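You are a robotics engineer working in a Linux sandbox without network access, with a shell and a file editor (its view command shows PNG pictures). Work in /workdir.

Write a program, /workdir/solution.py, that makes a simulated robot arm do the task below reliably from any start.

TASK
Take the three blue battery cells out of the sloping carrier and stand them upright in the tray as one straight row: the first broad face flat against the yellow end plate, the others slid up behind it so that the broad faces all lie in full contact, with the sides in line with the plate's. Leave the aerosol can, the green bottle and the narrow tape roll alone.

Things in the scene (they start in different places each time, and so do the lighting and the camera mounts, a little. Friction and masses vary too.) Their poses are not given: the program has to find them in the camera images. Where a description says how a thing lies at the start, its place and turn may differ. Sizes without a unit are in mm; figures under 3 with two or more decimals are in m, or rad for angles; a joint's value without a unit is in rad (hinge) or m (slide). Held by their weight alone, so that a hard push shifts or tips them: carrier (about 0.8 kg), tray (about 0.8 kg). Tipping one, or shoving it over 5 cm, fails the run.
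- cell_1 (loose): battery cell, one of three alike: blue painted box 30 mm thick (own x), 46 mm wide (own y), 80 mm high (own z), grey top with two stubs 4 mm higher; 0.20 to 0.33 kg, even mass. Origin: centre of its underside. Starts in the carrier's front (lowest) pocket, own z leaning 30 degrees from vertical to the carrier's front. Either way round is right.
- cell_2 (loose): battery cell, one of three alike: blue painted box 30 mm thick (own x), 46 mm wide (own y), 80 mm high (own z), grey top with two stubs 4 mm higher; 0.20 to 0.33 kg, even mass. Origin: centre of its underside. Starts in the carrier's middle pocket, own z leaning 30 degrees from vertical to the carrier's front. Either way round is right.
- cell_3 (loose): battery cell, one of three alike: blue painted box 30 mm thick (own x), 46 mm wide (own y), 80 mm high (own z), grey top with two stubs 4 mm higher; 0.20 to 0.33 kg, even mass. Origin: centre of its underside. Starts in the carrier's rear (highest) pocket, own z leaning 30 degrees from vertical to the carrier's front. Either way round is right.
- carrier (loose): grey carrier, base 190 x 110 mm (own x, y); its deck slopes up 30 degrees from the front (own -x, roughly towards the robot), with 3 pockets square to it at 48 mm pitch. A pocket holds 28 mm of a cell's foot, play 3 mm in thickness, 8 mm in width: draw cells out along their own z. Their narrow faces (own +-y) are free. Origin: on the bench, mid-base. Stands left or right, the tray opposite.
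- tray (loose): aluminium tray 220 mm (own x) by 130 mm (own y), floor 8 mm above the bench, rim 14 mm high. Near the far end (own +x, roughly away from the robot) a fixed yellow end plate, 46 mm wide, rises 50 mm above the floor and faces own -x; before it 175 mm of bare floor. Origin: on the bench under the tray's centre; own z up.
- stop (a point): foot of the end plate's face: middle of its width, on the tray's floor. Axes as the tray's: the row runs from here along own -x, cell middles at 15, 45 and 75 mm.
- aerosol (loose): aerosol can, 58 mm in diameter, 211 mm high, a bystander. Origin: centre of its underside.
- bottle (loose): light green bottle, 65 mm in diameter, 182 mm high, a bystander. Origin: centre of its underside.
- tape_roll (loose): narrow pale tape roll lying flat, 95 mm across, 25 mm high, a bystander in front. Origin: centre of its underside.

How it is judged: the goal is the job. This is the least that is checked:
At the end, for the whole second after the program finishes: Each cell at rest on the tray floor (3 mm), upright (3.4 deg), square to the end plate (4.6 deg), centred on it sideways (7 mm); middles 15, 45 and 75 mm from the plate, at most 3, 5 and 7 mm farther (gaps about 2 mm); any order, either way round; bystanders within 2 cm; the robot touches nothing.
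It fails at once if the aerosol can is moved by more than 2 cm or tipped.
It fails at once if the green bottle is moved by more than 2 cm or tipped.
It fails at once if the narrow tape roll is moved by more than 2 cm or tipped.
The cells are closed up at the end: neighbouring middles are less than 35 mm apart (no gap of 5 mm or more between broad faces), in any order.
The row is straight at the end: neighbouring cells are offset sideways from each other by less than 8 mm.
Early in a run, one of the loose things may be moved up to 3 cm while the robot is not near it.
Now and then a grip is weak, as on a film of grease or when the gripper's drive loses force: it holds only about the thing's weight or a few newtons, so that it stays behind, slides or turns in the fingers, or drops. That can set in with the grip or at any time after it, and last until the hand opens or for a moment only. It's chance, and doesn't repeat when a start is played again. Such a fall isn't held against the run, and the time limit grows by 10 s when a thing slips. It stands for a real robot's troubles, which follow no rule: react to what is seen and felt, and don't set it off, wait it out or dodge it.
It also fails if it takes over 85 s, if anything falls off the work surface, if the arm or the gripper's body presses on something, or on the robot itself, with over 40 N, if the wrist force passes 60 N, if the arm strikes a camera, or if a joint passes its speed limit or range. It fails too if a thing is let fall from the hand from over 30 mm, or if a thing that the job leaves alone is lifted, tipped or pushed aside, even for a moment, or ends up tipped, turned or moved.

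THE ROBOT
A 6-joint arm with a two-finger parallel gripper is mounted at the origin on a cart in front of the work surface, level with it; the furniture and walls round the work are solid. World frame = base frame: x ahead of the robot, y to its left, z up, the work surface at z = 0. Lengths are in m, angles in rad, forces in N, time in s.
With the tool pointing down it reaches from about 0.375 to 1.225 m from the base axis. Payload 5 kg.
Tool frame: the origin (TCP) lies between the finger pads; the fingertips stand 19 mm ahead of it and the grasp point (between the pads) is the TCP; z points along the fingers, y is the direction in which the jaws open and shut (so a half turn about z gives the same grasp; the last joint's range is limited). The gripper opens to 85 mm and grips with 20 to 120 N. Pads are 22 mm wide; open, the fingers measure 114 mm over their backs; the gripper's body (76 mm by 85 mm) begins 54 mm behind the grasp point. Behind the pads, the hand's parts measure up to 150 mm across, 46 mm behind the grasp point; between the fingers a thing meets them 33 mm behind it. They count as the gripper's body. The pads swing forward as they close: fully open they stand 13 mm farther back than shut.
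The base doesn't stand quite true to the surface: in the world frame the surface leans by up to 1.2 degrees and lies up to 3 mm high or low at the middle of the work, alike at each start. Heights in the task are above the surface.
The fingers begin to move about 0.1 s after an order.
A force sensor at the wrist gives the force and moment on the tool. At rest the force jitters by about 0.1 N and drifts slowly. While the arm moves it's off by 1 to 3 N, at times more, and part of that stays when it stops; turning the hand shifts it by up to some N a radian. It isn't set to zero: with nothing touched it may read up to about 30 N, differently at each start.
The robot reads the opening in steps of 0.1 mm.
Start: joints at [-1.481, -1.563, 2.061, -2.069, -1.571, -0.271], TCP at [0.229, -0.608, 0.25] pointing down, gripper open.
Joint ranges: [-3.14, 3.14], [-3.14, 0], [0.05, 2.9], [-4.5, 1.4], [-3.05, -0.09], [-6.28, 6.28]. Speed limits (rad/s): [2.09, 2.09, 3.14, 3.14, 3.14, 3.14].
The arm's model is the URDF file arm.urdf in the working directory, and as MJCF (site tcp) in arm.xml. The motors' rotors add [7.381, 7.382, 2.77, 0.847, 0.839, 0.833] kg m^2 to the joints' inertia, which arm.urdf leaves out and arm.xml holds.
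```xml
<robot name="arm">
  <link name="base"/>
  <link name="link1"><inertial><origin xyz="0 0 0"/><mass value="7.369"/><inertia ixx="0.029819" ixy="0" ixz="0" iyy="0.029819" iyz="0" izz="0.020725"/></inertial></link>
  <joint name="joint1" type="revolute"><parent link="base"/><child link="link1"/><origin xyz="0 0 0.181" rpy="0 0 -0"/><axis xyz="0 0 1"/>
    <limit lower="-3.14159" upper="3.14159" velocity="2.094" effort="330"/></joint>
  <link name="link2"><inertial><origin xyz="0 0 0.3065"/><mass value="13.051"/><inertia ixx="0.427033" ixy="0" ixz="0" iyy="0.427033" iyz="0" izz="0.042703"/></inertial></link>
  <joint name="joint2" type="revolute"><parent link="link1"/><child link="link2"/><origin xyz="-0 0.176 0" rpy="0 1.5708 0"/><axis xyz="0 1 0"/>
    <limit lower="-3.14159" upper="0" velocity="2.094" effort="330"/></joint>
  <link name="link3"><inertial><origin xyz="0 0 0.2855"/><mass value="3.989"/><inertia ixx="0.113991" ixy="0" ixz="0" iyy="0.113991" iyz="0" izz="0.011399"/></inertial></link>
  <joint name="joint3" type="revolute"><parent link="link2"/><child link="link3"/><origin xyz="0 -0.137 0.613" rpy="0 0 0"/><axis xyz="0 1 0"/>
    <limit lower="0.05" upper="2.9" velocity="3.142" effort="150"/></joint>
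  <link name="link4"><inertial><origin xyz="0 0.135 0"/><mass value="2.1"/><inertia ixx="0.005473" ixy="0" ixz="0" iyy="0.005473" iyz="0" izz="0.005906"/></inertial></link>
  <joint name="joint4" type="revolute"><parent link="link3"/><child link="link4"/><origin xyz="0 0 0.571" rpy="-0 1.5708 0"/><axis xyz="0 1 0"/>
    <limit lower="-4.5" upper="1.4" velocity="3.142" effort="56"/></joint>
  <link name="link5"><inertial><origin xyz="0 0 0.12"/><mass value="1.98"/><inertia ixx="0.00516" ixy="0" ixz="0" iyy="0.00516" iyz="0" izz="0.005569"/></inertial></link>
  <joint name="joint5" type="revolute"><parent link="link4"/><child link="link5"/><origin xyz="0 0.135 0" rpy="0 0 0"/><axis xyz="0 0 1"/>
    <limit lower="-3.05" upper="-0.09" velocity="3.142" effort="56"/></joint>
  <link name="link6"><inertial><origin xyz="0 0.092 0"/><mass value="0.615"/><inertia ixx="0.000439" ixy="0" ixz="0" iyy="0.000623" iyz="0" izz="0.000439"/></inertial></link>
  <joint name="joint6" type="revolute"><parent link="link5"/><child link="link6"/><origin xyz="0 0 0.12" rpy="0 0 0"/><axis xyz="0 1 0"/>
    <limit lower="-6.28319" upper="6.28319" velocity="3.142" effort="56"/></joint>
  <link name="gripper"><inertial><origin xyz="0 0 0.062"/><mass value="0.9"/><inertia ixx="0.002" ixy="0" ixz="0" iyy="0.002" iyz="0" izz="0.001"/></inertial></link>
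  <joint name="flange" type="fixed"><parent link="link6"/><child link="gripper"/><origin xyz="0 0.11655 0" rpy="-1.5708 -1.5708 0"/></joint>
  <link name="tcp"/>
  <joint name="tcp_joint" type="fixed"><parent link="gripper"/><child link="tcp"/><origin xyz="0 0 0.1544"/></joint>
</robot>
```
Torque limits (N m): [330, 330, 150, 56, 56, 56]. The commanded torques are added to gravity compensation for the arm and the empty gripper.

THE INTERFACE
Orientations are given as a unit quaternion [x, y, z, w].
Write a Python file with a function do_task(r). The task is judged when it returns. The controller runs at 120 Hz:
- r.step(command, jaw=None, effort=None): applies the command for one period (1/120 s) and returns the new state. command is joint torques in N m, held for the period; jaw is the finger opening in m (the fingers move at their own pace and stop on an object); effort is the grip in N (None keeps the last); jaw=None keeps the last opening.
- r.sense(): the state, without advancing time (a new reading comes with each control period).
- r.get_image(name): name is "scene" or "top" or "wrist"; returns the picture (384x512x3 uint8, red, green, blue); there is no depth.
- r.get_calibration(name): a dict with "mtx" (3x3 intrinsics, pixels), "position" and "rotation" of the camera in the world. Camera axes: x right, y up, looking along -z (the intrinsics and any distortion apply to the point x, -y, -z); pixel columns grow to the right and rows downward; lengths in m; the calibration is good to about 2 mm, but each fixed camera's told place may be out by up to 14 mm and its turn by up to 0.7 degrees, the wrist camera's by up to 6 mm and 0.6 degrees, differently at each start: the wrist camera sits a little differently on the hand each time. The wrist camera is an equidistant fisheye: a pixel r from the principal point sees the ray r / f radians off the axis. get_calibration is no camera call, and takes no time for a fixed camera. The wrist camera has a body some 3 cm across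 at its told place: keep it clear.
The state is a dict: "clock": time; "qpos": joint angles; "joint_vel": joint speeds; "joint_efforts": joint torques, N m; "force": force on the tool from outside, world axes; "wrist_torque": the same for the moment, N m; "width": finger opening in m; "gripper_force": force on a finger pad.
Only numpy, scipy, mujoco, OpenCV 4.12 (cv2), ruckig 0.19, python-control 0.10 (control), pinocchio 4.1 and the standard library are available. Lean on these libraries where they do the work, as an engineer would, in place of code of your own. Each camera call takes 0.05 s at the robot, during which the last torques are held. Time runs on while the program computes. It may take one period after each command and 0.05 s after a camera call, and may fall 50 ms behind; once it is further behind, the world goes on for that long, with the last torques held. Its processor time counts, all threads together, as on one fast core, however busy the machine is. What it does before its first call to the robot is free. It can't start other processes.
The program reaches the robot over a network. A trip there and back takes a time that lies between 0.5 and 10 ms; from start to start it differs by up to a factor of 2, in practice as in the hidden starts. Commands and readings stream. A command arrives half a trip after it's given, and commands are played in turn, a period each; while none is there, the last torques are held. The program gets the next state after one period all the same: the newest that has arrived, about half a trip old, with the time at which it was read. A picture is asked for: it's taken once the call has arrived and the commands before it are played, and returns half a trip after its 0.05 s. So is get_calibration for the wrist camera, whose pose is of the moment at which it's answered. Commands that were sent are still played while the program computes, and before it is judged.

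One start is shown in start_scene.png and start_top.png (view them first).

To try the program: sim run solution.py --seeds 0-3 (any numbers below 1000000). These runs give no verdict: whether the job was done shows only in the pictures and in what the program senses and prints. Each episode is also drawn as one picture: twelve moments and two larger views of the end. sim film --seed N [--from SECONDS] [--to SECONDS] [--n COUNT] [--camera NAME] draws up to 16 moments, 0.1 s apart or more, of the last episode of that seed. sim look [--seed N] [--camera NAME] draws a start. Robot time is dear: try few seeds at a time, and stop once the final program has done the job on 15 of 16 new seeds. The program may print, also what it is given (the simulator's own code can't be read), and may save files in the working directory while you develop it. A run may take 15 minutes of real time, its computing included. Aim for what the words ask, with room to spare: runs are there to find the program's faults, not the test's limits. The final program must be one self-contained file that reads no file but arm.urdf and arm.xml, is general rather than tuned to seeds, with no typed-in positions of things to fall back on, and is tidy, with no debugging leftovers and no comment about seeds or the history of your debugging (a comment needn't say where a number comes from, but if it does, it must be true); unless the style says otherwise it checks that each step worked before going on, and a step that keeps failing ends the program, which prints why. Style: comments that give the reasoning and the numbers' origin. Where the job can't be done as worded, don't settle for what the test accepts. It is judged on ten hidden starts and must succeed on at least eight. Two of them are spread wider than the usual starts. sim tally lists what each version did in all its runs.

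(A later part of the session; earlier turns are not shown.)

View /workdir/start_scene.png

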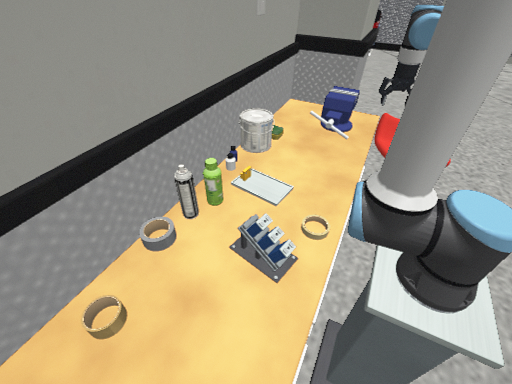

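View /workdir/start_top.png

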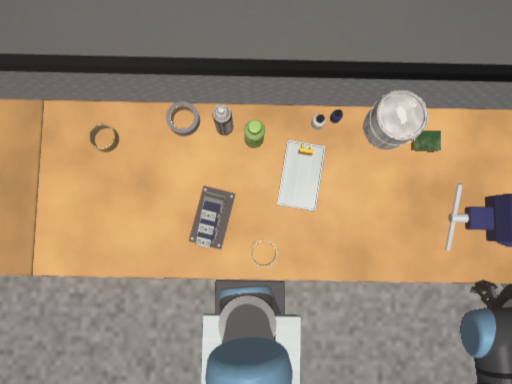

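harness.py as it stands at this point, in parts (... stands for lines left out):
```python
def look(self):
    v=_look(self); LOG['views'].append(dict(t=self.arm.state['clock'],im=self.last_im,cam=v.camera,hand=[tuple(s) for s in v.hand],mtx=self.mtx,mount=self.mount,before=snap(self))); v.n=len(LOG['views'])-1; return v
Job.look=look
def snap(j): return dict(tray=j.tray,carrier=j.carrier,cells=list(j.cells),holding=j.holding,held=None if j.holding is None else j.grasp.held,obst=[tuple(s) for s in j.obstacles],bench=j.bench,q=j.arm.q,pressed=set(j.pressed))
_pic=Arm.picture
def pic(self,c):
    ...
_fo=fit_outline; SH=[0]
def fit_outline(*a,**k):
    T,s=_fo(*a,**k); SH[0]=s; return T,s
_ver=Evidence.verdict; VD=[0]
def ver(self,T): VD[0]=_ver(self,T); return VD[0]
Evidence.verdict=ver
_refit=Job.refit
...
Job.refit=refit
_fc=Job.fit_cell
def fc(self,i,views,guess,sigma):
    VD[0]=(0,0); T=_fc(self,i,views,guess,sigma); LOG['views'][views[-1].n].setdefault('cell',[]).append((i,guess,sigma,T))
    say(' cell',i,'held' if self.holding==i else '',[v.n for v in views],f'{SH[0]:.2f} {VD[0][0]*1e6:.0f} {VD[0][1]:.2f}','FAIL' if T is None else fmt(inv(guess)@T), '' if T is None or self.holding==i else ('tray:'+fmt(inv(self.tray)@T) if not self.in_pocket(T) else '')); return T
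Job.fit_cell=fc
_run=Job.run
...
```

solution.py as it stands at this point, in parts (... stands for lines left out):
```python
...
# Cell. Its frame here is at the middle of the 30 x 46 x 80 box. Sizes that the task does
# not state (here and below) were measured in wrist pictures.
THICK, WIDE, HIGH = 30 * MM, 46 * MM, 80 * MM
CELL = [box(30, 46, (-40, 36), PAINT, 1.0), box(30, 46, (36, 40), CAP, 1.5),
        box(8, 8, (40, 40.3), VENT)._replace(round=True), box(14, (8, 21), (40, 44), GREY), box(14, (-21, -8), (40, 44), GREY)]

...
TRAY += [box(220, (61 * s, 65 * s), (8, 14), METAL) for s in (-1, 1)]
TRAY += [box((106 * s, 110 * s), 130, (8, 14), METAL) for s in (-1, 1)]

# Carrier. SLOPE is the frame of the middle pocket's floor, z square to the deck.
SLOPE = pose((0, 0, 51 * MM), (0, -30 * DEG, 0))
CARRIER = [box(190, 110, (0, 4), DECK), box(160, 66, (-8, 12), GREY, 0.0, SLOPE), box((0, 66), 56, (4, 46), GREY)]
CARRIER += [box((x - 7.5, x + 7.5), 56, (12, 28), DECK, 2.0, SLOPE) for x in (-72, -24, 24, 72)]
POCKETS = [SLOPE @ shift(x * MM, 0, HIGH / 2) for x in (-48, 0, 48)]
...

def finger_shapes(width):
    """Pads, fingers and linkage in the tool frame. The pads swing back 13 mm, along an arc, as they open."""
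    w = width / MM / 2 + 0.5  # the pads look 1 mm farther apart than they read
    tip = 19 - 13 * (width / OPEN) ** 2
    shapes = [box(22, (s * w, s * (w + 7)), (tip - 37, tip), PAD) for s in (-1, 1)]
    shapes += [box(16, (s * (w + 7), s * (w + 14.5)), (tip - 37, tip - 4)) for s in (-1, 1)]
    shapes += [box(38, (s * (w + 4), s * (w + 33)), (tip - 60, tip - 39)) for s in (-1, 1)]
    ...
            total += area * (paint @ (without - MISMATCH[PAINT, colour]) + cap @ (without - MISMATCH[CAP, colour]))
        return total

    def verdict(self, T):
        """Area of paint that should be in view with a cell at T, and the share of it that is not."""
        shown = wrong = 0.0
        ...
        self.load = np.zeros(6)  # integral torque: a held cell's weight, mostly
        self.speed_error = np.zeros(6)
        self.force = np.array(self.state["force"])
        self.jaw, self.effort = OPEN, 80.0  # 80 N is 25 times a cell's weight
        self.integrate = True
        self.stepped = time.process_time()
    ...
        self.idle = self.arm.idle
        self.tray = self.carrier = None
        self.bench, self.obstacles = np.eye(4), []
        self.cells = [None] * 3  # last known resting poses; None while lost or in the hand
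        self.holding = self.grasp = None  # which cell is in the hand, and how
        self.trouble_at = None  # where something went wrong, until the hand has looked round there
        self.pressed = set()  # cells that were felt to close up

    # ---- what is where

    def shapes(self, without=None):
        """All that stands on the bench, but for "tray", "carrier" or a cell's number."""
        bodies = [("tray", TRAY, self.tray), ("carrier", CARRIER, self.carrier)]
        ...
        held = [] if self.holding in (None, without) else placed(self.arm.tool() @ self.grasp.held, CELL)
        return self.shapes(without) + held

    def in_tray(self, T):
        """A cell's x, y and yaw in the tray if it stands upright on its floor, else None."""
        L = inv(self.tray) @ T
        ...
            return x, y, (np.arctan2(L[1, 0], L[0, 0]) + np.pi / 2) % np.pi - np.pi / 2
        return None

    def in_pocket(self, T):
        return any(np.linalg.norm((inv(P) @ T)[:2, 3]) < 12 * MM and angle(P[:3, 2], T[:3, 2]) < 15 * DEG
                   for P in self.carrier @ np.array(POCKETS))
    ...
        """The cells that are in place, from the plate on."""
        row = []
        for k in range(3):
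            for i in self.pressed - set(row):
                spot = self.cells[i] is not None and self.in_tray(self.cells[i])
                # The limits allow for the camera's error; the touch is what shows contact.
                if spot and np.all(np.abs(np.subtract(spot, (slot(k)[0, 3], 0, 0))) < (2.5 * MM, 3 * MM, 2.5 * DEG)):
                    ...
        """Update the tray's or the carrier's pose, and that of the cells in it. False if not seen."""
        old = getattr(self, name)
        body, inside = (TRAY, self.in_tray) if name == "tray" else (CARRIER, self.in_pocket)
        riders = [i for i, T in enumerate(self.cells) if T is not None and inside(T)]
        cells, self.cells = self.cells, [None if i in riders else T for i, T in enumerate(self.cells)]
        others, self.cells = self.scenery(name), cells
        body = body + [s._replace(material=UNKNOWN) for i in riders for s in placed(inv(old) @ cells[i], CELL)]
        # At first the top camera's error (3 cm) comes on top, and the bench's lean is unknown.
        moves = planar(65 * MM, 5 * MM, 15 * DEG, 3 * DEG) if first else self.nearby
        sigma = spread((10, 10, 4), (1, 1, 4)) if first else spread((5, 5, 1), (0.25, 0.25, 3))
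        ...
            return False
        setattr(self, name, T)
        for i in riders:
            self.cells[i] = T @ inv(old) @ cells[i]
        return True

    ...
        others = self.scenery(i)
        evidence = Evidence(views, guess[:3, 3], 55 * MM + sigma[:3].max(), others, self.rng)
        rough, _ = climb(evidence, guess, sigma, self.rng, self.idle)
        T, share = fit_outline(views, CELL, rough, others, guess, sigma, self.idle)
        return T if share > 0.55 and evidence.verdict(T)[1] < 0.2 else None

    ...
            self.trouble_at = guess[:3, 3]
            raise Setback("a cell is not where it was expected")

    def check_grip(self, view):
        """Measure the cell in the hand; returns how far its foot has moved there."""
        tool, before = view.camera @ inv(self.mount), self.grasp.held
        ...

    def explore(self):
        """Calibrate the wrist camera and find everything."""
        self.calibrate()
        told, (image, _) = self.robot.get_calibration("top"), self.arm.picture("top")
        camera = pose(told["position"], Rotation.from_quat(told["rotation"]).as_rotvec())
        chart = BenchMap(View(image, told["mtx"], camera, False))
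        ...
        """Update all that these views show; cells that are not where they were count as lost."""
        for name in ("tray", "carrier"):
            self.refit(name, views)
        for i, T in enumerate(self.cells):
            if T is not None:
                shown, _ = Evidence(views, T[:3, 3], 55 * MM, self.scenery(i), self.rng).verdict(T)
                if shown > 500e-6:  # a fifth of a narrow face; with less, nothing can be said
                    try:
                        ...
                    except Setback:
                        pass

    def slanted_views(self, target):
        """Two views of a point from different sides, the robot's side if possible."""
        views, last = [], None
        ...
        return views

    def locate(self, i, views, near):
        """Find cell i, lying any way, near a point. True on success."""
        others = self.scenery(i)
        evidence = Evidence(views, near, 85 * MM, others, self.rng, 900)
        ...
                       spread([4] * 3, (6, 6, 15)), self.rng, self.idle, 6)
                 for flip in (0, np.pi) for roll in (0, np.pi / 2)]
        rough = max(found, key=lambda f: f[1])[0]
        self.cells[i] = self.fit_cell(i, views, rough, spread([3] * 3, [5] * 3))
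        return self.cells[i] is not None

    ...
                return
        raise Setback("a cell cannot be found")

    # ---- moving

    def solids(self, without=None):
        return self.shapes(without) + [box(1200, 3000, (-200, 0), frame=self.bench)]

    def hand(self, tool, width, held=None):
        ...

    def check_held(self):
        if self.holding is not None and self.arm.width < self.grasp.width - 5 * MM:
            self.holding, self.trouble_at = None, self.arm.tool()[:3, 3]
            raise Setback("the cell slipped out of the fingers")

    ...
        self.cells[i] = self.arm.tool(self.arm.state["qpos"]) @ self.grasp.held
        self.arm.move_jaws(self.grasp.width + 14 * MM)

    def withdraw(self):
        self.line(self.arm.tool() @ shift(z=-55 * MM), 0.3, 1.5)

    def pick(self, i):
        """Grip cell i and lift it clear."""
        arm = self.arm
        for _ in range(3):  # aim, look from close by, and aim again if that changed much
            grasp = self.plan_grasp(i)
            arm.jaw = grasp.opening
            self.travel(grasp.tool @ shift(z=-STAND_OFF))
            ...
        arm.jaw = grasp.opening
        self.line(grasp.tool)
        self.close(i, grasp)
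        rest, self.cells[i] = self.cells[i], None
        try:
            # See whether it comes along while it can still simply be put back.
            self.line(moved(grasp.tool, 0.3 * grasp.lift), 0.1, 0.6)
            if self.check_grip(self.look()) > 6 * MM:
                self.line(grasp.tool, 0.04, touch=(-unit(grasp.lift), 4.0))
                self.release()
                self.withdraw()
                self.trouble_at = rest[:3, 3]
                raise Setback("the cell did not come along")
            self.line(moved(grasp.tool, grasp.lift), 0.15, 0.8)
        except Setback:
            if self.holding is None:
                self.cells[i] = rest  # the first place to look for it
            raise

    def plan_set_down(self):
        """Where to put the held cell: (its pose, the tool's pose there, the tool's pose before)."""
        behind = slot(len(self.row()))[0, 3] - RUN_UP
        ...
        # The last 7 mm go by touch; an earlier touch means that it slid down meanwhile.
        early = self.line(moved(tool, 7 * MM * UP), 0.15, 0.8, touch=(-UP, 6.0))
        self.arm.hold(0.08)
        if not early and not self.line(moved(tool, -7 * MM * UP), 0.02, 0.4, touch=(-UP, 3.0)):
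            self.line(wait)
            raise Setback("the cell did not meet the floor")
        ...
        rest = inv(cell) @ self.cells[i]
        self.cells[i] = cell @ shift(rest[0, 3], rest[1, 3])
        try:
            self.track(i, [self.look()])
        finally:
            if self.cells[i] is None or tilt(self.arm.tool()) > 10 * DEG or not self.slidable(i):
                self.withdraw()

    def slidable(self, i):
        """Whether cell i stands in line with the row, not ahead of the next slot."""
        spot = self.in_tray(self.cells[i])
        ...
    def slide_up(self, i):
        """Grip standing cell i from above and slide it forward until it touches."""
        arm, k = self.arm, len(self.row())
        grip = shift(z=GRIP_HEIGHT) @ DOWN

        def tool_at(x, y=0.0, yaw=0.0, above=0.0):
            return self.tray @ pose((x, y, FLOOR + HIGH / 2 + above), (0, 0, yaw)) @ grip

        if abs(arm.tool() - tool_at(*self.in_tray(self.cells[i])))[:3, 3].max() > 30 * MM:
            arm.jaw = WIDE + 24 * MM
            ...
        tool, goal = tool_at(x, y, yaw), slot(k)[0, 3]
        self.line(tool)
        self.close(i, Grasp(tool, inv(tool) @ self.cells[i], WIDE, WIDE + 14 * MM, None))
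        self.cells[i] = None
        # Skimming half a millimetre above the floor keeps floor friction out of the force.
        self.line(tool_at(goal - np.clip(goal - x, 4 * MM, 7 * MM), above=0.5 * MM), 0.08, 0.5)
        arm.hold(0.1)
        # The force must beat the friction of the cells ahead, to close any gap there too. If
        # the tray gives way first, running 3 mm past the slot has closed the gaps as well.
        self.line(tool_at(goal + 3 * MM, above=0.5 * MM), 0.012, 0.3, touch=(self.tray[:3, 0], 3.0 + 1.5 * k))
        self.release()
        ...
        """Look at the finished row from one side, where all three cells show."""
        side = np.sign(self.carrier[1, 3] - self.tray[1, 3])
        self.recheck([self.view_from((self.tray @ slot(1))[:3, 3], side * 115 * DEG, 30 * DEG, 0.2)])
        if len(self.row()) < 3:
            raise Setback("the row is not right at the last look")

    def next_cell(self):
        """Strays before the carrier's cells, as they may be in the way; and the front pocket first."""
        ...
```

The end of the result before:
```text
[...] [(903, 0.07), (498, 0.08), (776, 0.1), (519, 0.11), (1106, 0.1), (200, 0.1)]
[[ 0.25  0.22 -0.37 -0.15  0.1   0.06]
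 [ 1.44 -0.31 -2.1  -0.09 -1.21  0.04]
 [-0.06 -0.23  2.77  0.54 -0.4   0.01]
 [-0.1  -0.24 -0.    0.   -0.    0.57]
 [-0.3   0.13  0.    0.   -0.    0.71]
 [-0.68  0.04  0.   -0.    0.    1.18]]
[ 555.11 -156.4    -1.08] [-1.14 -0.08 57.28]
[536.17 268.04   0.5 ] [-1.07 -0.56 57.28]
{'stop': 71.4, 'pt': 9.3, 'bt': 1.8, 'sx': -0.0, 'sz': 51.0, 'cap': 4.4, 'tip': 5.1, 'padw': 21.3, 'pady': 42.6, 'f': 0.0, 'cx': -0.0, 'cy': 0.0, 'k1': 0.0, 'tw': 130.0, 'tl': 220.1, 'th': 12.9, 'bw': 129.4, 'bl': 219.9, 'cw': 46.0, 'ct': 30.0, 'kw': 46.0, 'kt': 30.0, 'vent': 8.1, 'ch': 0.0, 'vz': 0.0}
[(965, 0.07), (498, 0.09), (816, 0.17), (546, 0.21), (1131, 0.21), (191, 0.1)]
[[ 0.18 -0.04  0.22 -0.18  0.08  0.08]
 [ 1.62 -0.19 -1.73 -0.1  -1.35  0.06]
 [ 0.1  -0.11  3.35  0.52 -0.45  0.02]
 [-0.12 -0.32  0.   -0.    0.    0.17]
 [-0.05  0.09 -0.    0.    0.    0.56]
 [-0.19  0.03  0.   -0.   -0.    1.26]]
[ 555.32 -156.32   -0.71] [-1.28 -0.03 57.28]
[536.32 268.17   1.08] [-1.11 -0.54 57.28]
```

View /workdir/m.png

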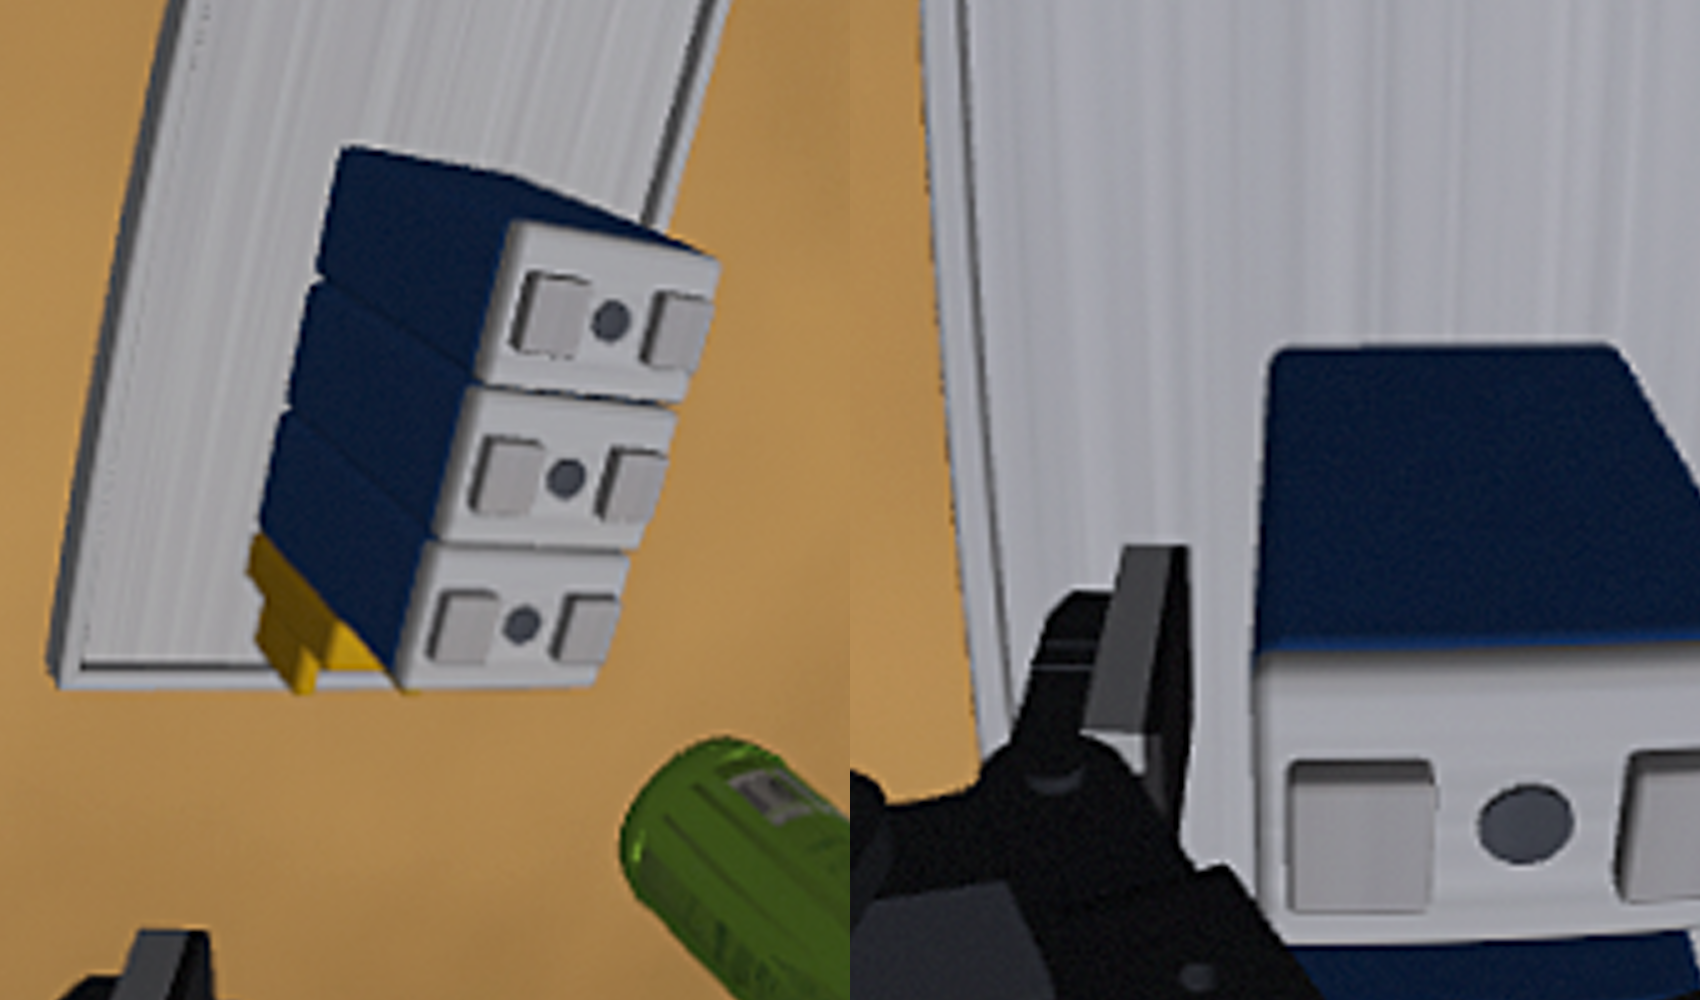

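```bash
cd /workdir; cat > ed.py <<'E'
class Ed:
    def __init__(s,f='solution.py'): s.f=f; s.t=open(f).read()
    def r(s,a,b):
        assert s.t.count(a)==1,(s.t.count(a),a); s.t=s.t.replace(a,b)
    def span(s,a,b,new):
        i=s.t.index(a); j=s.t.index(b,i); s.t=s.t[:i]+new+s.t[j:]
    def save(s): open(s.f,'w').write(s.t)
E
python - <<'E'
from ed import Ed
e=Ed()
e.span("CELL = [box","\n# Carrier.",'''CELL = [box(29.2, 45.2, (-39.5, 35.7), PAINT, 2.5), box(30, 46, (35.7, 40), CAP, 2.0),
        box(8, 8, (40, 40.3), VENT)._replace(round=True)]
CELL += [box(14, (8 * s, 21 * s), (40, 44), GREY) for s in (-1, 1)]

# Tray, in its own frame. STOP is the x of the plate's face: a 6 mm rim, then 175 mm of floor.
FLOOR, STOP = 8 * MM, 71 * MM
TRAY = [box(220, 130, (0, 8), METAL, 1.0), box((71, 80), 46, (8, 58), PLATE, 0.5), box((80, 100), 32, (8, 46))]
TRAY += [box(220, (59 * s, 65 * s), (8, 14), METAL, 1.0) for s in (-1, 1)]
TRAY += [box((104 * s, 110 * s), 130, (8, 14), METAL, 1.0) for s in (-1, 1)]
''')
e.r("box(190, 110, (0, 4), DECK)","box(190, 110, (0, 3), DECK, 1.0)")
e.r("(4, 46), GREY","(3, 46), GREY")
e.r("w = width / MM / 2 + 0.5  # the pads look 1 mm farther apart than they read","w = width / MM / 2")
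e.r("box(22, (s * w","box(21.2, (s * w")
e.r("OPEN, 80.0  # 80 N is 25 times a cell's weight","OPEN, 65.0  # 20 times the heaviest cell's weight")
e.r("""        self.cells = [None] * 3  # last known resting poses; None while lost or in the hand
""","""        self.cells = []  # where each was last seen at rest
        self.lost = set()  # cells that are no longer there
""")
e.span("    def shapes(self, without","    def in_tray",'''    def shapes(self, *without):
        """All that is known to rest on the bench, less any of "tray", "carrier" and cells by number."""
        bodies = [("tray", TRAY, self.tray), ("carrier", CARRIER, self.carrier)]
        bodies += [(i, CELL, self.cells[i]) for i in self.resting()]
        return self.obstacles + [s for name, body, T in bodies if name not in without for s in placed(T, body)]

    def scenery(self, *without):
        """As shapes(), with the held cell: all that may hide something in a picture."""
        held = [] if self.holding in (None, *without) else placed(self.arm.tool() @ self.grasp.held, CELL)
        return self.shapes(*without) + held

    def resting(self):
        return [i for i in range(3) if i != self.holding and i not in self.lost]

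''')
e.r("""for i in self.pressed - set(row):
                spot = self.cells[i] is not None and self.in_tray(self.cells[i])""","""for i in self.pressed - self.lost - set(row):
                spot = self.in_tray(self.cells[i])""")
e.span("        riders = [i for","        # At first the top","""        riders = [i for i in self.resting() if inside(self.cells[i])]
        others = self.scenery(name, *riders)
        body = body + [s._replace(material=UNKNOWN) for i in riders for s in placed(inv(old) @ self.cells[i], CELL)]
""")
e.r("T @ inv(old) @ cells[i]","T @ inv(old) @ self.cells[i]")
e.span("        T, share = fit_outline(views, CELL, rough","    def check_grip",'''        T, share = max((fit_outline(views, CELL, start, others, guess, sigma, self.idle) for start in (rough, guess)),
                       key=lambda fit: fit[1])
        return T if share > 0.55 and evidence.contradiction(T) < 0.2 else None

    def confirm(self, i, views):
        """Resting cell i's pose if it is about where it was last seen, else None."""
        # A cell that stands in the tray can only have slid or turned on its floor.
        spot = self.in_tray(self.cells[i])
        guess = self.standing(*spot) if spot else self.cells[i]
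        T = self.fit_cell(i, views, guess, spread((4, 4, 0.5), (0.2, 0.2, 4)) if spot else spread([3] * 3, [3] * 3))
        if T is None or any(np.linalg.norm((T - self.cells[j])[:3, 3]) < 0.8 * THICK for j in self.resting() if j != i):
            return None
        return T

    def track(self, i, views):
        T = self.confirm(i, views)
        if T is None:
            self.trouble_at = self.cells[i][:3, 3]
            raise Setback("a cell is not where it was expected")
        self.cells[i] = T

''')
e.r("    def in_pocket(self, T):",'''    def standing(self, x, y=0.0, yaw=0.0, above=0.0):
        """The reverse of in_tray(): the pose of a cell on (or above) the tray's floor."""
        return self.tray @ pose((x, y, FLOOR + HIGH / 2 + above), (0, 0, yaw))

    def in_pocket(self, T):''')
e.span("    def verdict(self","def climb",'''    def contradiction(self, T):
        """The share of the paint of a cell at T that is seen to be something else."""
        shown, wrong = 200e-6, 0.0  # m^2; a mere sliver of paint proves nothing
        for paint, _, colour, _, area in self.coverage(T[None]):
            shown += area * paint.sum()
            wrong += area * np.sum(MISMATCH[PAINT, colour[paint[0]]] == 1)
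        return wrong / shown


''')
e.r("        self.calibrate()\n","        self.calibrate()\n")
e.span("        for i, T in enumerate(self.cells):\n            if T is not None:\n                shown","    def slanted_views",'''        found = {}
        for i, T in enumerate(self.cells):
            # Only views that show a good piece of a cell's outline, from near by, can judge it.
            telling = [view for view in views if np.linalg.norm(view.origin - T[:3, 3]) < 0.45
                       and len(outline(view, CELL, T, self.scenery(i)).points) >= 16]
            if telling:
                found[i] = self.confirm(i, telling)
        for i, T in found.items():
            if T is None:
                self.lost.add(i)
            else:
                self.cells[i] = T
                self.lost.discard(i)

''')
e.r("Find cell i, lying any way, near a point. True on success.","Find lost cell i, lying any way, near a point.")
e.span("        self.cells[i] = self.fit_cell(i, views, rough","    # ---- moving",'''        T = self.fit_cell(i, views, rough, spread([3] * 3, [5] * 3))
        if T is not None:
            self.cells[i] = T
            self.lost.discard(i)

    def survey(self):
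        """After trouble: look again at everything near it, and find every lost cell."""
        self.arm.jaw = OPEN if self.arm.width < THICK / 2 else self.arm.jaw
        self.withdraw()
        middle = (self.tray[:3, 3] + self.carrier[:3, 3]) / 2
        spots = [self.trouble_at, self.tray[:3, 3], self.carrier[:3, 3], middle]
        for spot, distance in zip(spots, (0.26, 0.28, 0.28, 0.42)):
            view = self.view_from(spot * (1, 1, 0), distance=distance)
            self.recheck([view])
            for _ in range(len(self.lost)):
                near = stray_blue(view, self.scenery(), 30 * MM) if self.lost else None
                if near is not None:
                    views = [view] + self.slanted_views(near)
                    self.locate(min(self.lost), views, near)
                    self.recheck(views)
            if not self.lost:
                self.trouble_at = None
                return
        raise Setback("a cell cannot be found")

''')
e.r("def solids(self, without=None):\n        return self.shapes(without)","def solids(self, *without):\n        return self.shapes(*without)")
e.r("            self.holding, self.trouble_at = None,","            self.lost.add(self.holding)\n            self.holding, self.trouble_at = None,")
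e.span("        rest, self.cells[i] = self.cells[i], None","    def plan_set_down",'''        # See whether it comes along while it can still simply be put back.
        self.line(moved(grasp.tool, 0.3 * grasp.lift), 0.1, 0.6)
        if self.check_grip(self.look()) > 7 * MM:
            self.check_held()
            rest = self.cells[i]
            self.line(grasp.tool, 0.03, touch=(-unit(grasp.lift), 4.0))
            self.release()
            self.cells[i], self.trouble_at = rest, rest[:3, 3]
            raise Setback("the cell did not come along")
        self.line(moved(grasp.tool, grasp.lift), 0.15, 0.8)

''')
e.span("        try:\n            self.track(i, [self.look()])","    def slidable",'''        self.track(i, [self.look()])
        if tilt(self.arm.tool()) > 10 * DEG or not self.slidable(i):
            self.withdraw()

''')
e.r("""        grip = shift(z=GRIP_HEIGHT) @ DOWN

        def tool_at(x, y=0.0, yaw=0.0, above=0.0):
            return self.tray @ pose((x, y, FLOOR + HIGH / 2 + above), (0, 0, yaw)) @ grip
""","""
        def tool_at(*spot, above=0.0):
            return self.standing(*spot, above=above) @ shift(z=GRIP_HEIGHT) @ DOWN
""")
e.r("        self.cells[i] = None\n        # Skimming half a millimetre above","        # Skimming just above")
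e.t=e.t.replace("above=0.5 * MM","above=0.8 * MM").replace("UP), 0.02, 0.4, touch","UP), 0.015, 0.4, touch")
e.r("""        if len(self.row()) < 3:
            raise""","""        if len(self.row()) < 3:
            self.trouble_at = self.tray[:3, 3] if self.lost else None
            raise""")
e.r("""        self.withdraw()
        self.line(moved(arm.tool(), 0.02 * UP - 0.05 * self.tray[:3, 0]), 0.3, 1.5)
""","""        self.withdraw()
        self.line(moved(arm.tool(), 0.02 * UP - 0.04 * self.tray[:3, 0]), 0.3, 1.5)
""")
e.span("    def withdraw(self)","    def pick(",'''    def withdraw(self):
        """Back the fingers out along their length or, failing that, upwards."""
        try:
            self.line(self.arm.tool() @ shift(z=-55 * MM), 0.3, 1.5)
        except Unreachable:
            self.line(moved(self.arm.tool(), 55 * MM * UP), 0.3, 1.5)

''')
e.save()
h=Ed('harness.py')
h.t=h.t.replace("Evidence.verdict","Evidence.contradiction").replace("VD[0]=(0,0)","VD[0]=-1").replace("{VD[0][0]*1e6:.0f} {VD[0][1]:.2f}","{VD[0]:.2f}").replace("pressed=set(j.pressed)","pressed=set(j.pressed),lost=set(j.lost)").replace("SH[0]=s;","SH[0]=max(s,SH[0]) if a[1] is CELL else s;").replace("VD[0]=-1;","VD[0]=-1; SH[0]=0;")
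h.save()
E
cat solution.py harness.py > dev.py; sim run dev.py --seeds 1,3,4 > o; cat o
```

```text
seed 1: ran (45.43 s, 0.21 s of it while the program computed)
  peaks (forces smoothed over 0.04 s; joint_speed as a share of its limit): {'wrist_N': 7.12, 'joint_speed': 0.72}
  printed:
      3.41  refit tray [0] True 1.00 [616.7 158.5   0. ][ 0.3 -0.3 -2.5]
      3.46  refit tray [0] True 1.00 [-0.  0. -0.][ 0. -0.  0.]
      4.92  refit carrier [1] True 0.96 [ 450.6 -162.3   -2.4][ 0.5 -0.1 28.8]
      4.97  refit carrier [1] True 0.98 [-0.   0.  -0.1][ 0. -0. -0.]
      4.97 pick 0
      6.47  refit carrier [2] True 0.93 [-0.7  0.4 -0.3][-0.1 -0.1  0.2]
      6.52  cell 0  [2] 1.00 0.00 [-0.6  3.1 -0.8][-0.4 -0.5  0.6] 
      7.58  closed 45.3 67 [-0. -0. 18.][ 0.  0. -0.]
      8.32  cell 0 held [3] 0.99 0.02 [-0.7  0.   4.4][ 0.3 -2.9  0.1] 
      8.86 put_down
      9.19  cell 0 held [4] 0.95 0.03 [-5.3 -0.2 -5.1][-0.2  6.5  0.1] 
     12.26  cell 0 held [5] 1.00 0.04 [-0.  -0.1  0.2][-0.1 -0.1 -0. ] 
     12.30  refit tray [5] True 0.88 [-0.6 -0.2 -1.3][-0.  -0.1  0. ]
     13.71  touch True [ 0.2 -0.1  1.5] [45.1  0.  51.4][-0.  -0.1  0. ]
     14.18  cell 0  [6] 0.89 0.05 [-0.6  0.4  0.4][-0.1 -0.3  1.4] tray:[44.5  0.4 48.4][-0.1 -0.3  1.4]
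     14.18 slide_up 0
     14.79  closed 45.3 67 [-0.   0.  17.6][ 0.1 -0.3  0. ]
     16.18  touch False [-1.9  0.   1. ] [58.6 -0.  49. ][-0.  -0.2  0. ]
     17.73  refit tray [7] True 1.00 [ 4.6  0.3 -0.1][-0.  -0.1 -0.3]
     17.77  cell 0  [7] 0.91 0.04 [-3.9  0.   0.1][-0.   0.1  0.3] tray:[54.7 -0.  48.1][-0.   0.1  0.3]
     17.77 pick 1
     20.12  refit carrier [8] True 0.94 [ 0.8 -0.3 -0.2][-0.  -0.1  0.1]
     20.16  cell 1  [8] 0.98 0.01 [-0.4  2.2 -0.1][-0.4 -0.9  0.5] 
     21.21  closed 45.3 67 [ 0.  0. 18.][-0.  0. -0.]
     21.94  cell 1 held [9] 0.99 0.03 [-1.1 -0.1  4.6][ 0.2 -2.4  0.1] 
     22.48 put_down
     22.78  cell 1 held [10] 0.95 0.01 [-0.7 -0.1  0.5][-0.   0.6  0. ] 
     25.77  cell 1 held [11] 0.96 0.08 [ 0.2 -0.1 -2.3][-0.4  1.7 -0. ] 
     25.81  refit tray [11] True 1.00 [-0.4  0.2 -0.5][-0. -0. -0.]
     27.07  touch True [0.1 0.3 2.9] [15.   0.  50.7][-0.  -0.1  0. ]
     27.55  cell 1  [12] 0.90 0.07 [-0.7  0.3  0.7][-0.1 -0.3  0.5] tray:[14.3  0.4 48.7][-0.1 -0.3  0.5]
     27.55 slide_up 1
     28.01  closed 45.3 67 [ 0.   0.  17.3][ 0.1 -0.3  0. ]
     29.39  touch False [-3.   0.3  1.6] [28.4 -0.  49.2][-0.  -0.2  0. ]
     30.97  refit tray [13] True 1.00 [3.8 0.2 0.2][-0.  -0.1 -0.2]
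     31.02  cell 1  [13] 0.91 0.05 [-3.  -0.   0.3][-0.   0.2  1.2] tray:[25.4 -0.  48.3][-0.   0.2  1.2]
     31.02 pick 2
     32.77  refit carrier [14] True 0.94 [ 0.4 -0.2  0. ][-0.  -0.1  0.1]
     32.83  cell 2  [14] 1.00 0.00 [-1.   3.5  0.7][-0.5 -0.3  0.4] 
     33.86  closed 45.3 67 [ 0.  0. 18.][-0.  0. -0.]
     34.48  cell 2 held [15] 1.00 0.01 [-1.2 -0.1  4.2][ 0.2 -2.1  0. ] 
     35.02 put_down
     35.35  cell 2 held [16] 1.00 0.05 [-0.3 -0.1  0.4][-0.  0.  0.] 
     37.68  cell 2 held [17] 1.00 0.06 [-0.1 -0.1 -1.4][-0.3  1.3 -0.1] 
     37.72  refit tray [17] True 1.00 [-0.   0.  -0.2][-0.  -0.  -0.1]
     38.77  touch True [-0.3  0.4  3. ] [-15.    0.1  51.4][-0.  -0.1  0. ]
     39.25  cell 2  [18] 0.95 0.03 [-0.5  0.3  0.6][-0.1 -0.2  0.4] tray:[-15.6   0.4  48.6][-0.1 -0.2  0.4]
     39.25 slide_up 2
     39.74  closed 45.3 67 [ 0.   0.  17.4][ 0.1 -0.2  0. ]
     41.12  touch False [-3.   0.2  2.2] [-1.6  0.1 49.3][ 0.  -0.2  0. ]
     42.58  refit tray [19] True 0.91 [3.7 0.2 0.1][-0.  -0.  -0.1]
     42.62  cell 2  [19] 0.83 0.06 [-3.  -0.1  0.3][-0.   0.2  1. ] tray:[-4.6 -0.1 48.3][-0.   0.2  1. ]
     42.62 inspect
     43.78  refit tray [20] True 1.00 [0.3 0.3 0.8][-0.1 -0.1  0. ]
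     43.79  refit carrier [20] False 0.00 [ 0.  0. -0.][ 0. -0.  0.]
     43.83  cell 0  [20] 0.98 0.08 [ 0.6 -0.2  0.1][-0.1 -0.   0.3] tray:[55.3 -0.2 48.1][-0.1 -0.   0.6]
     43.87  cell 1  [20] 1.00 0.04 [-0.6 -0.   0. ][-0.1 -0.  -1. ] tray:[24.8 -0.1 48. ][-0.1 -0.   0.2]
     43.91  cell 2  [20] 1.00 0.08 [-0.7  0.   0. ][-0.1  0.  -1. ] tray:[-5.3 -0.1 48. ][-0.1  0.  -0. ]
    The row is finished after 43.9 s.
    data/run_53118.pkl
seed 3: ran (54.03 s, 0.2 s of it while the program computed)
  peaks (forces smoothed over 0.04 s; joint_speed as a share of its limit): {'wrist_N': 7.85, 'joint_speed': 0.71}
  printed:
      3.45  refit tray [0] True 1.00 [602.2 236.7   0.3][-0.2 -0.2 -9.8]
      3.51  refit tray [0] True 1.00 [-0.  0. -0.][-0. -0. -0.]
      4.97  refit carrier [1] True 1.00 [ 470.9 -116.8   -2.3][-0.  -0.4 15.7]
      5.01  refit carrier [1] True 1.00 [-0.   0.  -0.1][-0. -0.  0.]
      5.01 pick 0
      6.32  refit carrier [2] True 0.94 [-0.2  0.4 -0.1][-0.  -0.1  0. ]
      6.36  cell 0  [2] 1.00 0.00 [-1.8  1.  -4.5][-0.1  0.7 -0. ] 
      7.47  closed 45.3 67 [-4.7  0.  17.4][  0. -15.   0.]
      8.21  cell 0 held [3] 0.94 0.00 [0.3 0.4 5.1][ 0.1 -1.8  0.2] 
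      8.75 put_down
      9.07  cell 0 held [4] 0.97 0.00 [-0.3 -0.1  0.5][-0.   0.3  0. ] 
     12.06  cell 0 held [5] 1.00 0.04 [-0.1 -0.3  0.7][-0.2  0.2 -0.1] 
     12.09  refit tray [5] True 1.00 [-0.5  0.5 -1.1][-0.  -0.1  0.1]
     13.62  touch True [-0.3 -0.1  2.6] [44.6  0.2 49.7][ 0.  -0.1  0. ]
     14.09  cell 0  [6] 1.00 0.07 [-0.6 -0.4 -0.1][-0.1 -0.4 -0.7] tray:[43.9 -0.2 47.9][-0.1 -0.4 -0.7]
     14.59 slide_up 0
     16.08  refit tray [7] True 0.99 [ 0.8 -0.1 -0.1][ 0.  -0.1 -0. ]
     16.12  cell 0  [7] 1.00 0.08 [-0.3 -0.1  0. ][ 0.  -0.2  0.2] tray:[43.7 -0.4 48. ][ 0.  -0.2 -0.6]
     17.16  closed 45.3 67 [ 0.  0. 18.][-0.  -0.2 -0. ]
     18.56  touch False [-0.9 -0.1 -1.4] [58.6  0.  48.6][ 0.  -0.1  0. ]
     20.02  refit tray [8] True 1.00 [ 4.6  0.1 -0. ][-0.  -0.2  0. ]
     20.06  cell 0  [8] 1.00 0.09 [-4.5 -0.5 -0. ][ 0.  -0.1  0.1] tray:[54.1 -0.4 48. ][ 0.  -0.1  0.1]
     20.06 pick 1
     22.32  refit carrier [9] True 0.86 [ 0.3 -0.2  0.1][ 0.  -0.1 -0. ]
     22.35  cell 1  [9] 0.99 0.00 [-0.6  2.9  0.2][-0.1 -0.8  0.3] 
     23.51  closed 45.3 67 [ 0.  0. 18.][0. 0. 0.]
     24.27  cell 1 held [10] 0.97 0.01 [-1.1  0.   4.8][ 0.5 -2.7  0.1] 
     24.85 put_down
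     25.18  cell 1 held [11] 1.00 0.04 [-0.7 -0.2  0.2][-0.1  0.8  0. ] 
     27.92  cell 1 held [12] 0.94 0.04 [ 0.3 -0.  -2.3][-0.4  1.5 -0. ] 
     27.96  refit tray [12] True 1.00 [-0.6  0.1 -0.6][-0.  -0.1 -0. ]
     29.23  touch True [-0.4 -0.3  1.9] [15.   0.3 50.5][ 0.  -0.1  0. ]
     29.72  cell 1  [13] 0.94 0.04 [-0.7 -0.3  0.5][ 0.1 -0.3 -0.7] tray:[14.3 -0.  48.5][ 0.1 -0.3 -0.7]
     29.72 slide_up 1
     30.18  closed 45.3 67 [-0.   0.  17.5][-0.1 -0.3 -0. ]
     31.56  touch False [-2.8  1.   2. ] [28.5  0.1 49.2][ 0.  -0.2  0. ]
     33.01  refit tray [14] True 0.96 [3.8 0.3 0.1][-0.  -0.1 -0.1]
     33.04  cell 1  [14] 1.00 0.09 [-3.6 -0.5 -0. ][ 0.  -0.2  0.3] tray:[24.9 -0.4 48. ][ 0.  -0.2  0.3]
     33.04 pick 2
     34.83  refit carrier [15] True 0.92 [ 0.2 -0.1  0.1][-0.  -0.1  0. ]
     34.87  cell 2  [15] 0.89 0.06 [-0.8 -0.9 -4.3][-0.9  4.5 -0.3] 
     35.97  closed 45.3 66 [ 0.  0. 18.][-0.  0. -0.]
     36.71  cell 2 held [16] 1.00 0.05 [-2.5 -0.3  8.6][ 0.1 -5.8  0.1] 
     37.30  touch True [-2.4 -0.1  3.2] [ -60.4 -366.1  111.3][  6.6 -31.   24.5]
    At 37.6 s: the cell did not come along.
     37.59 survey
     39.39  refit tray [17] True 1.00 [ 0.5 -0.5 -0.1][-0.  -0.   0.1]
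     39.43  refit carrier [17] True 1.00 [-0.3 -0.7 -0.3][-0.  -0.  -0.1]
     39.48  cell 2  [17] 1.00 0.00 [-3.6 -0.2  0.8][ 0.3 -4.5  0.7] 
     39.48 pick 2
     40.82  refit carrier [18] True 0.92 [0.3 0.4 0.2][ 0.  -0.1 -0. ]
     40.86  cell 2  [18] 0.95 0.02 [3.5 0.6 4.2][ 0.5 -0.7 -0.1] 
     41.94  closed 45.3 67 [-0.  0. 18.][ 0. -0. -0.]
     42.68  cell 2 held [19] 0.99 0.01 [-1.  -0.1  4.5][ 0.4 -2.8  0. ] 
     43.23 put_down
     43.54  cell 2 held [20] 1.00 0.04 [-0.6 -0.   0. ][0.1 0.8 0. ] 
     46.02  cell 2 held [21] 0.99 0.04 [-0.1 -0.2 -1.4][-0.4  1.5 -0. ] 
     46.05  refit tray [21] True 1.00 [-0.5  0.5 -0.1][-0.  -0.  -0.2]
     47.12  touch True [-0.   0.   2.2] [-15.1   0.3  51.3][ 0.  -0.1  0. ]
     47.59  cell 2  [22] 0.93 0.06 [-0.7 -0.4  0.4][ 0.1 -0.2 -1.3] tray:[-15.8  -0.1  48.4][ 0.1 -0.2 -1.3]
     47.59 slide_up 2
     48.08  closed 45.3 67 [-0.  -0.  17.6][-0.1 -0.2 -0. ]
     49.47  touch False [-3.7  0.3  3.1] [-1.7  0.2 49. ][ 0.  -0.1  0. ]
     51.03  refit tray [23] True 0.91 [3.7 0.3 0. ][ 0.  -0.  -0.1]
     51.08  cell 2  [23] 1.00 0.08 [-3.4 -0.5  0. ][ 0.  -0.1 -0.1] tray:[-5.1 -0.4 48. ][ 0.  -0.1 -0.1]
     51.08 inspect
     52.38  refit tray [24] True 1.00 [0.7 0.5 0.3][-0. -0. -0.]
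     52.38  refit carrier [24] False 0.00 [-0.  0.  0.][0. 0. 0.]
     52.42  cell 0  [24] 1.00 0.11 [ 0.6  0.  -0. ][-0.  -0.   0.6] tray:[54.7 -0.4 48. ][-0.  -0.   0.7]
     52.47  cell 1  [24] 1.00 0.04 [-0.5  0.  -0. ][ 0.  -0.  -0.3] tray:[24.3 -0.4 48. ][ 0. -0.  0.]
     52.51  cell 2  [24] 1.00 0.03 [-0.8 -0.1 -0. ][ 0.  -0.   0.3] tray:[-5.9 -0.4 48. ][ 0.  -0.   0.1]
    The row is finished after 52.5 s.
    data/run_60626.pkl
seed 4: ran (42.07 s, 0.21 s of it while the program computed)
  peaks (forces smoothed over 0.04 s; joint_speed as a share of its limit): {'wrist_N': 8.36, 'joint_speed': 0.75}
  printed:
      3.01  refit tray [0] True 1.00 [ 505.9 -209.9   -2.6][-0.  -0.1 -9.1]
      3.06  refit tray [0] True 1.00 [ 0.  -0.  -0.1][-0. -0.  0.]
      4.60  refit carrier [1] True 1.00 [539.  236.8  -1.1][ 0.1 -0.5  7. ]
      4.65  refit carrier [1] True 1.00 [-0.  0. -0.][ 0. -0.  0.]
      4.65 pick 0
      6.13  refit carrier [2] True 0.94 [-0.8  0.5  0. ][-0.  -0.1 -0.1]
      6.18  cell 0  [2] 0.98 0.01 [-0.9  2.5 -0.6][-0.2  0.2  0.1] 
      7.29  closed 45.3 67 [ 0.  0. 18.][-0.  0. -0.]
      7.91  cell 0 held [3] 0.95 0.03 [-1.2 -0.3  4.4][ 0.1 -2.2  0. ] 
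      8.46 put_down
      8.79  cell 0 held [4] 0.98 0.00 [-0.2 -0.1  0.3][0.  0.2 0.1] 
     11.13  cell 0 held [5] 0.99 0.08 [ 0.2  0.1 -1. ][-0.2  0.7  0. ] 
     11.18  refit tray [5] True 1.00 [16.  -5.2 -0.8][-0.  -0.1  0.2]
     12.62  touch True [-0.2  0.   2.9] [44.9 -0.4 52.2][-0.1 -0.1  0. ]
     13.09  cell 0  [6] 0.92 0.06 [-0.2  0.6  0.3][ 0.  -0.1  1.7] tray:[44.7  0.2 48.3][ 0.  -0.1  1.7]
     13.09 slide_up 0
     13.62  closed 45.7 66 [-0.   0.  17.7][-0.  -0.1 -0. ]
     14.85  touch True [-1.9  0.2  2.1] [57.1 -0.1 49.1][-0.  0.  0.]
     16.44  refit tray [7] True 1.00 [ 3.5 -0.6  0.5][ 0.  -0.2 -0.3]
     16.48  cell 0  [7] 1.00 0.10 [-3.5  1.2 -0.1][ 0.  -0.1 -2.2] tray:[53.6  1.1 47.9][ 0.  -0.1 -2.2]
     16.48 pick 1
     18.08  refit carrier [8] True 0.95 [ 0.6 -0.2  0.1][-0.  -0.1  0.1]
     18.12  cell 1  [8] 1.00 0.01 [-0.4  0.7 -1.1][-0.1 -0.1  0.2] 
     19.20  closed 45.3 67 [ 0. -0. 18.][-0.  0. -0.]
     19.81  cell 1 held [9] 0.99 0.02 [-1.4 -0.1  5.6][ 0.3 -2.8  0.1] 
     20.34 put_down
     20.67  cell 1 held [10] 0.98 0.02 [-0.7 -0.2  0.3][-0.1  0.8  0.1] 
     22.72  cell 1 held [11] 0.99 0.11 [-0.  -0.  -1.2][-0.3  1.1 -0. ] 
     22.76  refit tray [11] True 1.00 [-0.6  0.3 -0.5][-0.  -0.1 -0.1]
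     23.97  touch True [-0.3  0.   2.8] [15.  -0.5 51.5][-0.1 -0.1  0. ]
     24.44  cell 1  [12] 0.95 0.06 [-0.7  0.5  0.4][ 0.  -0.2 -0.9] tray:[14.2  0.1 48.4][ 0.  -0.2 -0.9]
     24.44 slide_up 1
     24.94  closed 45.3 67 [-0.   0.  17.6][-0.  -0.2 -0. ]
     26.32  touch False [-2.4  0.4  0.9] [28.5 -0.1 49. ][-0.  -0.2 -0. ]
     27.93  refit tray [13] True 0.92 [ 4.2 -0.   0.2][ 0.  -0.1 -0.2]
     27.97  cell 1  [13] 1.00 0.07 [-3.5  0.2  0.1][ 0.  -0.   0.1] tray:[25.   0.1 48.1][ 0.  -0.   0.1]
     27.97 pick 2
     29.55  refit carrier [14] True 1.00 [ 0.4 -0.3  0.1][-0.  -0.1  0.1]
     29.60  cell 2  [14] 0.99 0.00 [-0.8  2.7 -0.3][0.8 0.1 0.7] 
     30.64  closed 45.4 66 [ 0.  0. 18.][ 0.  0. -0.]
     31.26  cell 2 held [15] 1.00 0.01 [-1.  -0.1  4.8][ 0.1 -2.9  0. ] 
     31.79 put_down
     32.12  cell 2 held [16] 1.00 0.04 [-0.5 -0.2  0.6][-0.1  0.4  0. ] 
     34.12  cell 2 held [17] 0.99 0.06 [-0.3 -0.2 -1.3][-0.6  1.5 -0.1] 
     34.16  refit tray [17] True 1.00 [-0.   0.1 -0.3][-0.  -0.  -0.1]
     35.23  touch True [-0.2 -0.1  3.5] [-15.   -0.5  51.2][-0.1 -0.1  0. ]
     35.70  cell 2  [18] 0.96 0.08 [-0.7  0.3  0.3][ 0.  -0.2 -1.1] tray:[-15.8  -0.3  48.3][ 0.  -0.2 -1.1]
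     35.70 slide_up 2
     36.21  closed 45.3 66 [ 0.  -0.  17.7][-0.  -0.2 -0. ]
     37.59  touch False [-3.7  0.9  2.6] [-1.6 -0.1 48.9][-0.  -0.1 -0. ]
     39.20  refit tray [19] True 1.00 [ 4.  -0.   0.1][ 0.  -0.  -0.2]
     39.24  cell 2  [19] 1.00 0.09 [-3.4  0.   0.1][ 0. -0.  0.] tray:[-5.  -0.1 48.1][ 0. -0.  0.]
     39.24 inspect
     40.43  refit tray [20] True 1.00 [ 0.7 -1.1  0.7][ 0.1 -0.1 -0.2]
     40.43  refit carrier [20] False 0.00 [-0.  0.  0.][ 0.  0. -0.]
     40.48  cell 0  [20] 0.99 0.15 [ 1.4 -0.4  0.1][ 0.1 -0.   2.2] tray:[55.   0.7 48.1][ 0.1 -0.   0.1]
     40.51  cell 1  [20] 1.00 0.02 [-0.2 -0.3  0. ][ 0.1 -0.  -0. ] tray:[24.7 -0.1 48. ][ 0.1 -0.   0.1]
     40.55  cell 2  [20] 1.00 0.06 [-0.4 -0.1 -0. ][ 0.1 -0.   0.1] tray:[-5.4 -0.2 48. ][ 0.1 -0.   0.1]
    The row is finished after 40.5 s.
    data/run_22464.pkl
seed 1 drawn, picture: /workdir/pics/film_8_1.png
seed 3 drawn, picture: /workdir/pics/film_8_3.png
seed 4 drawn, picture: /workdir/pics/film_8_4.png
3 run
```

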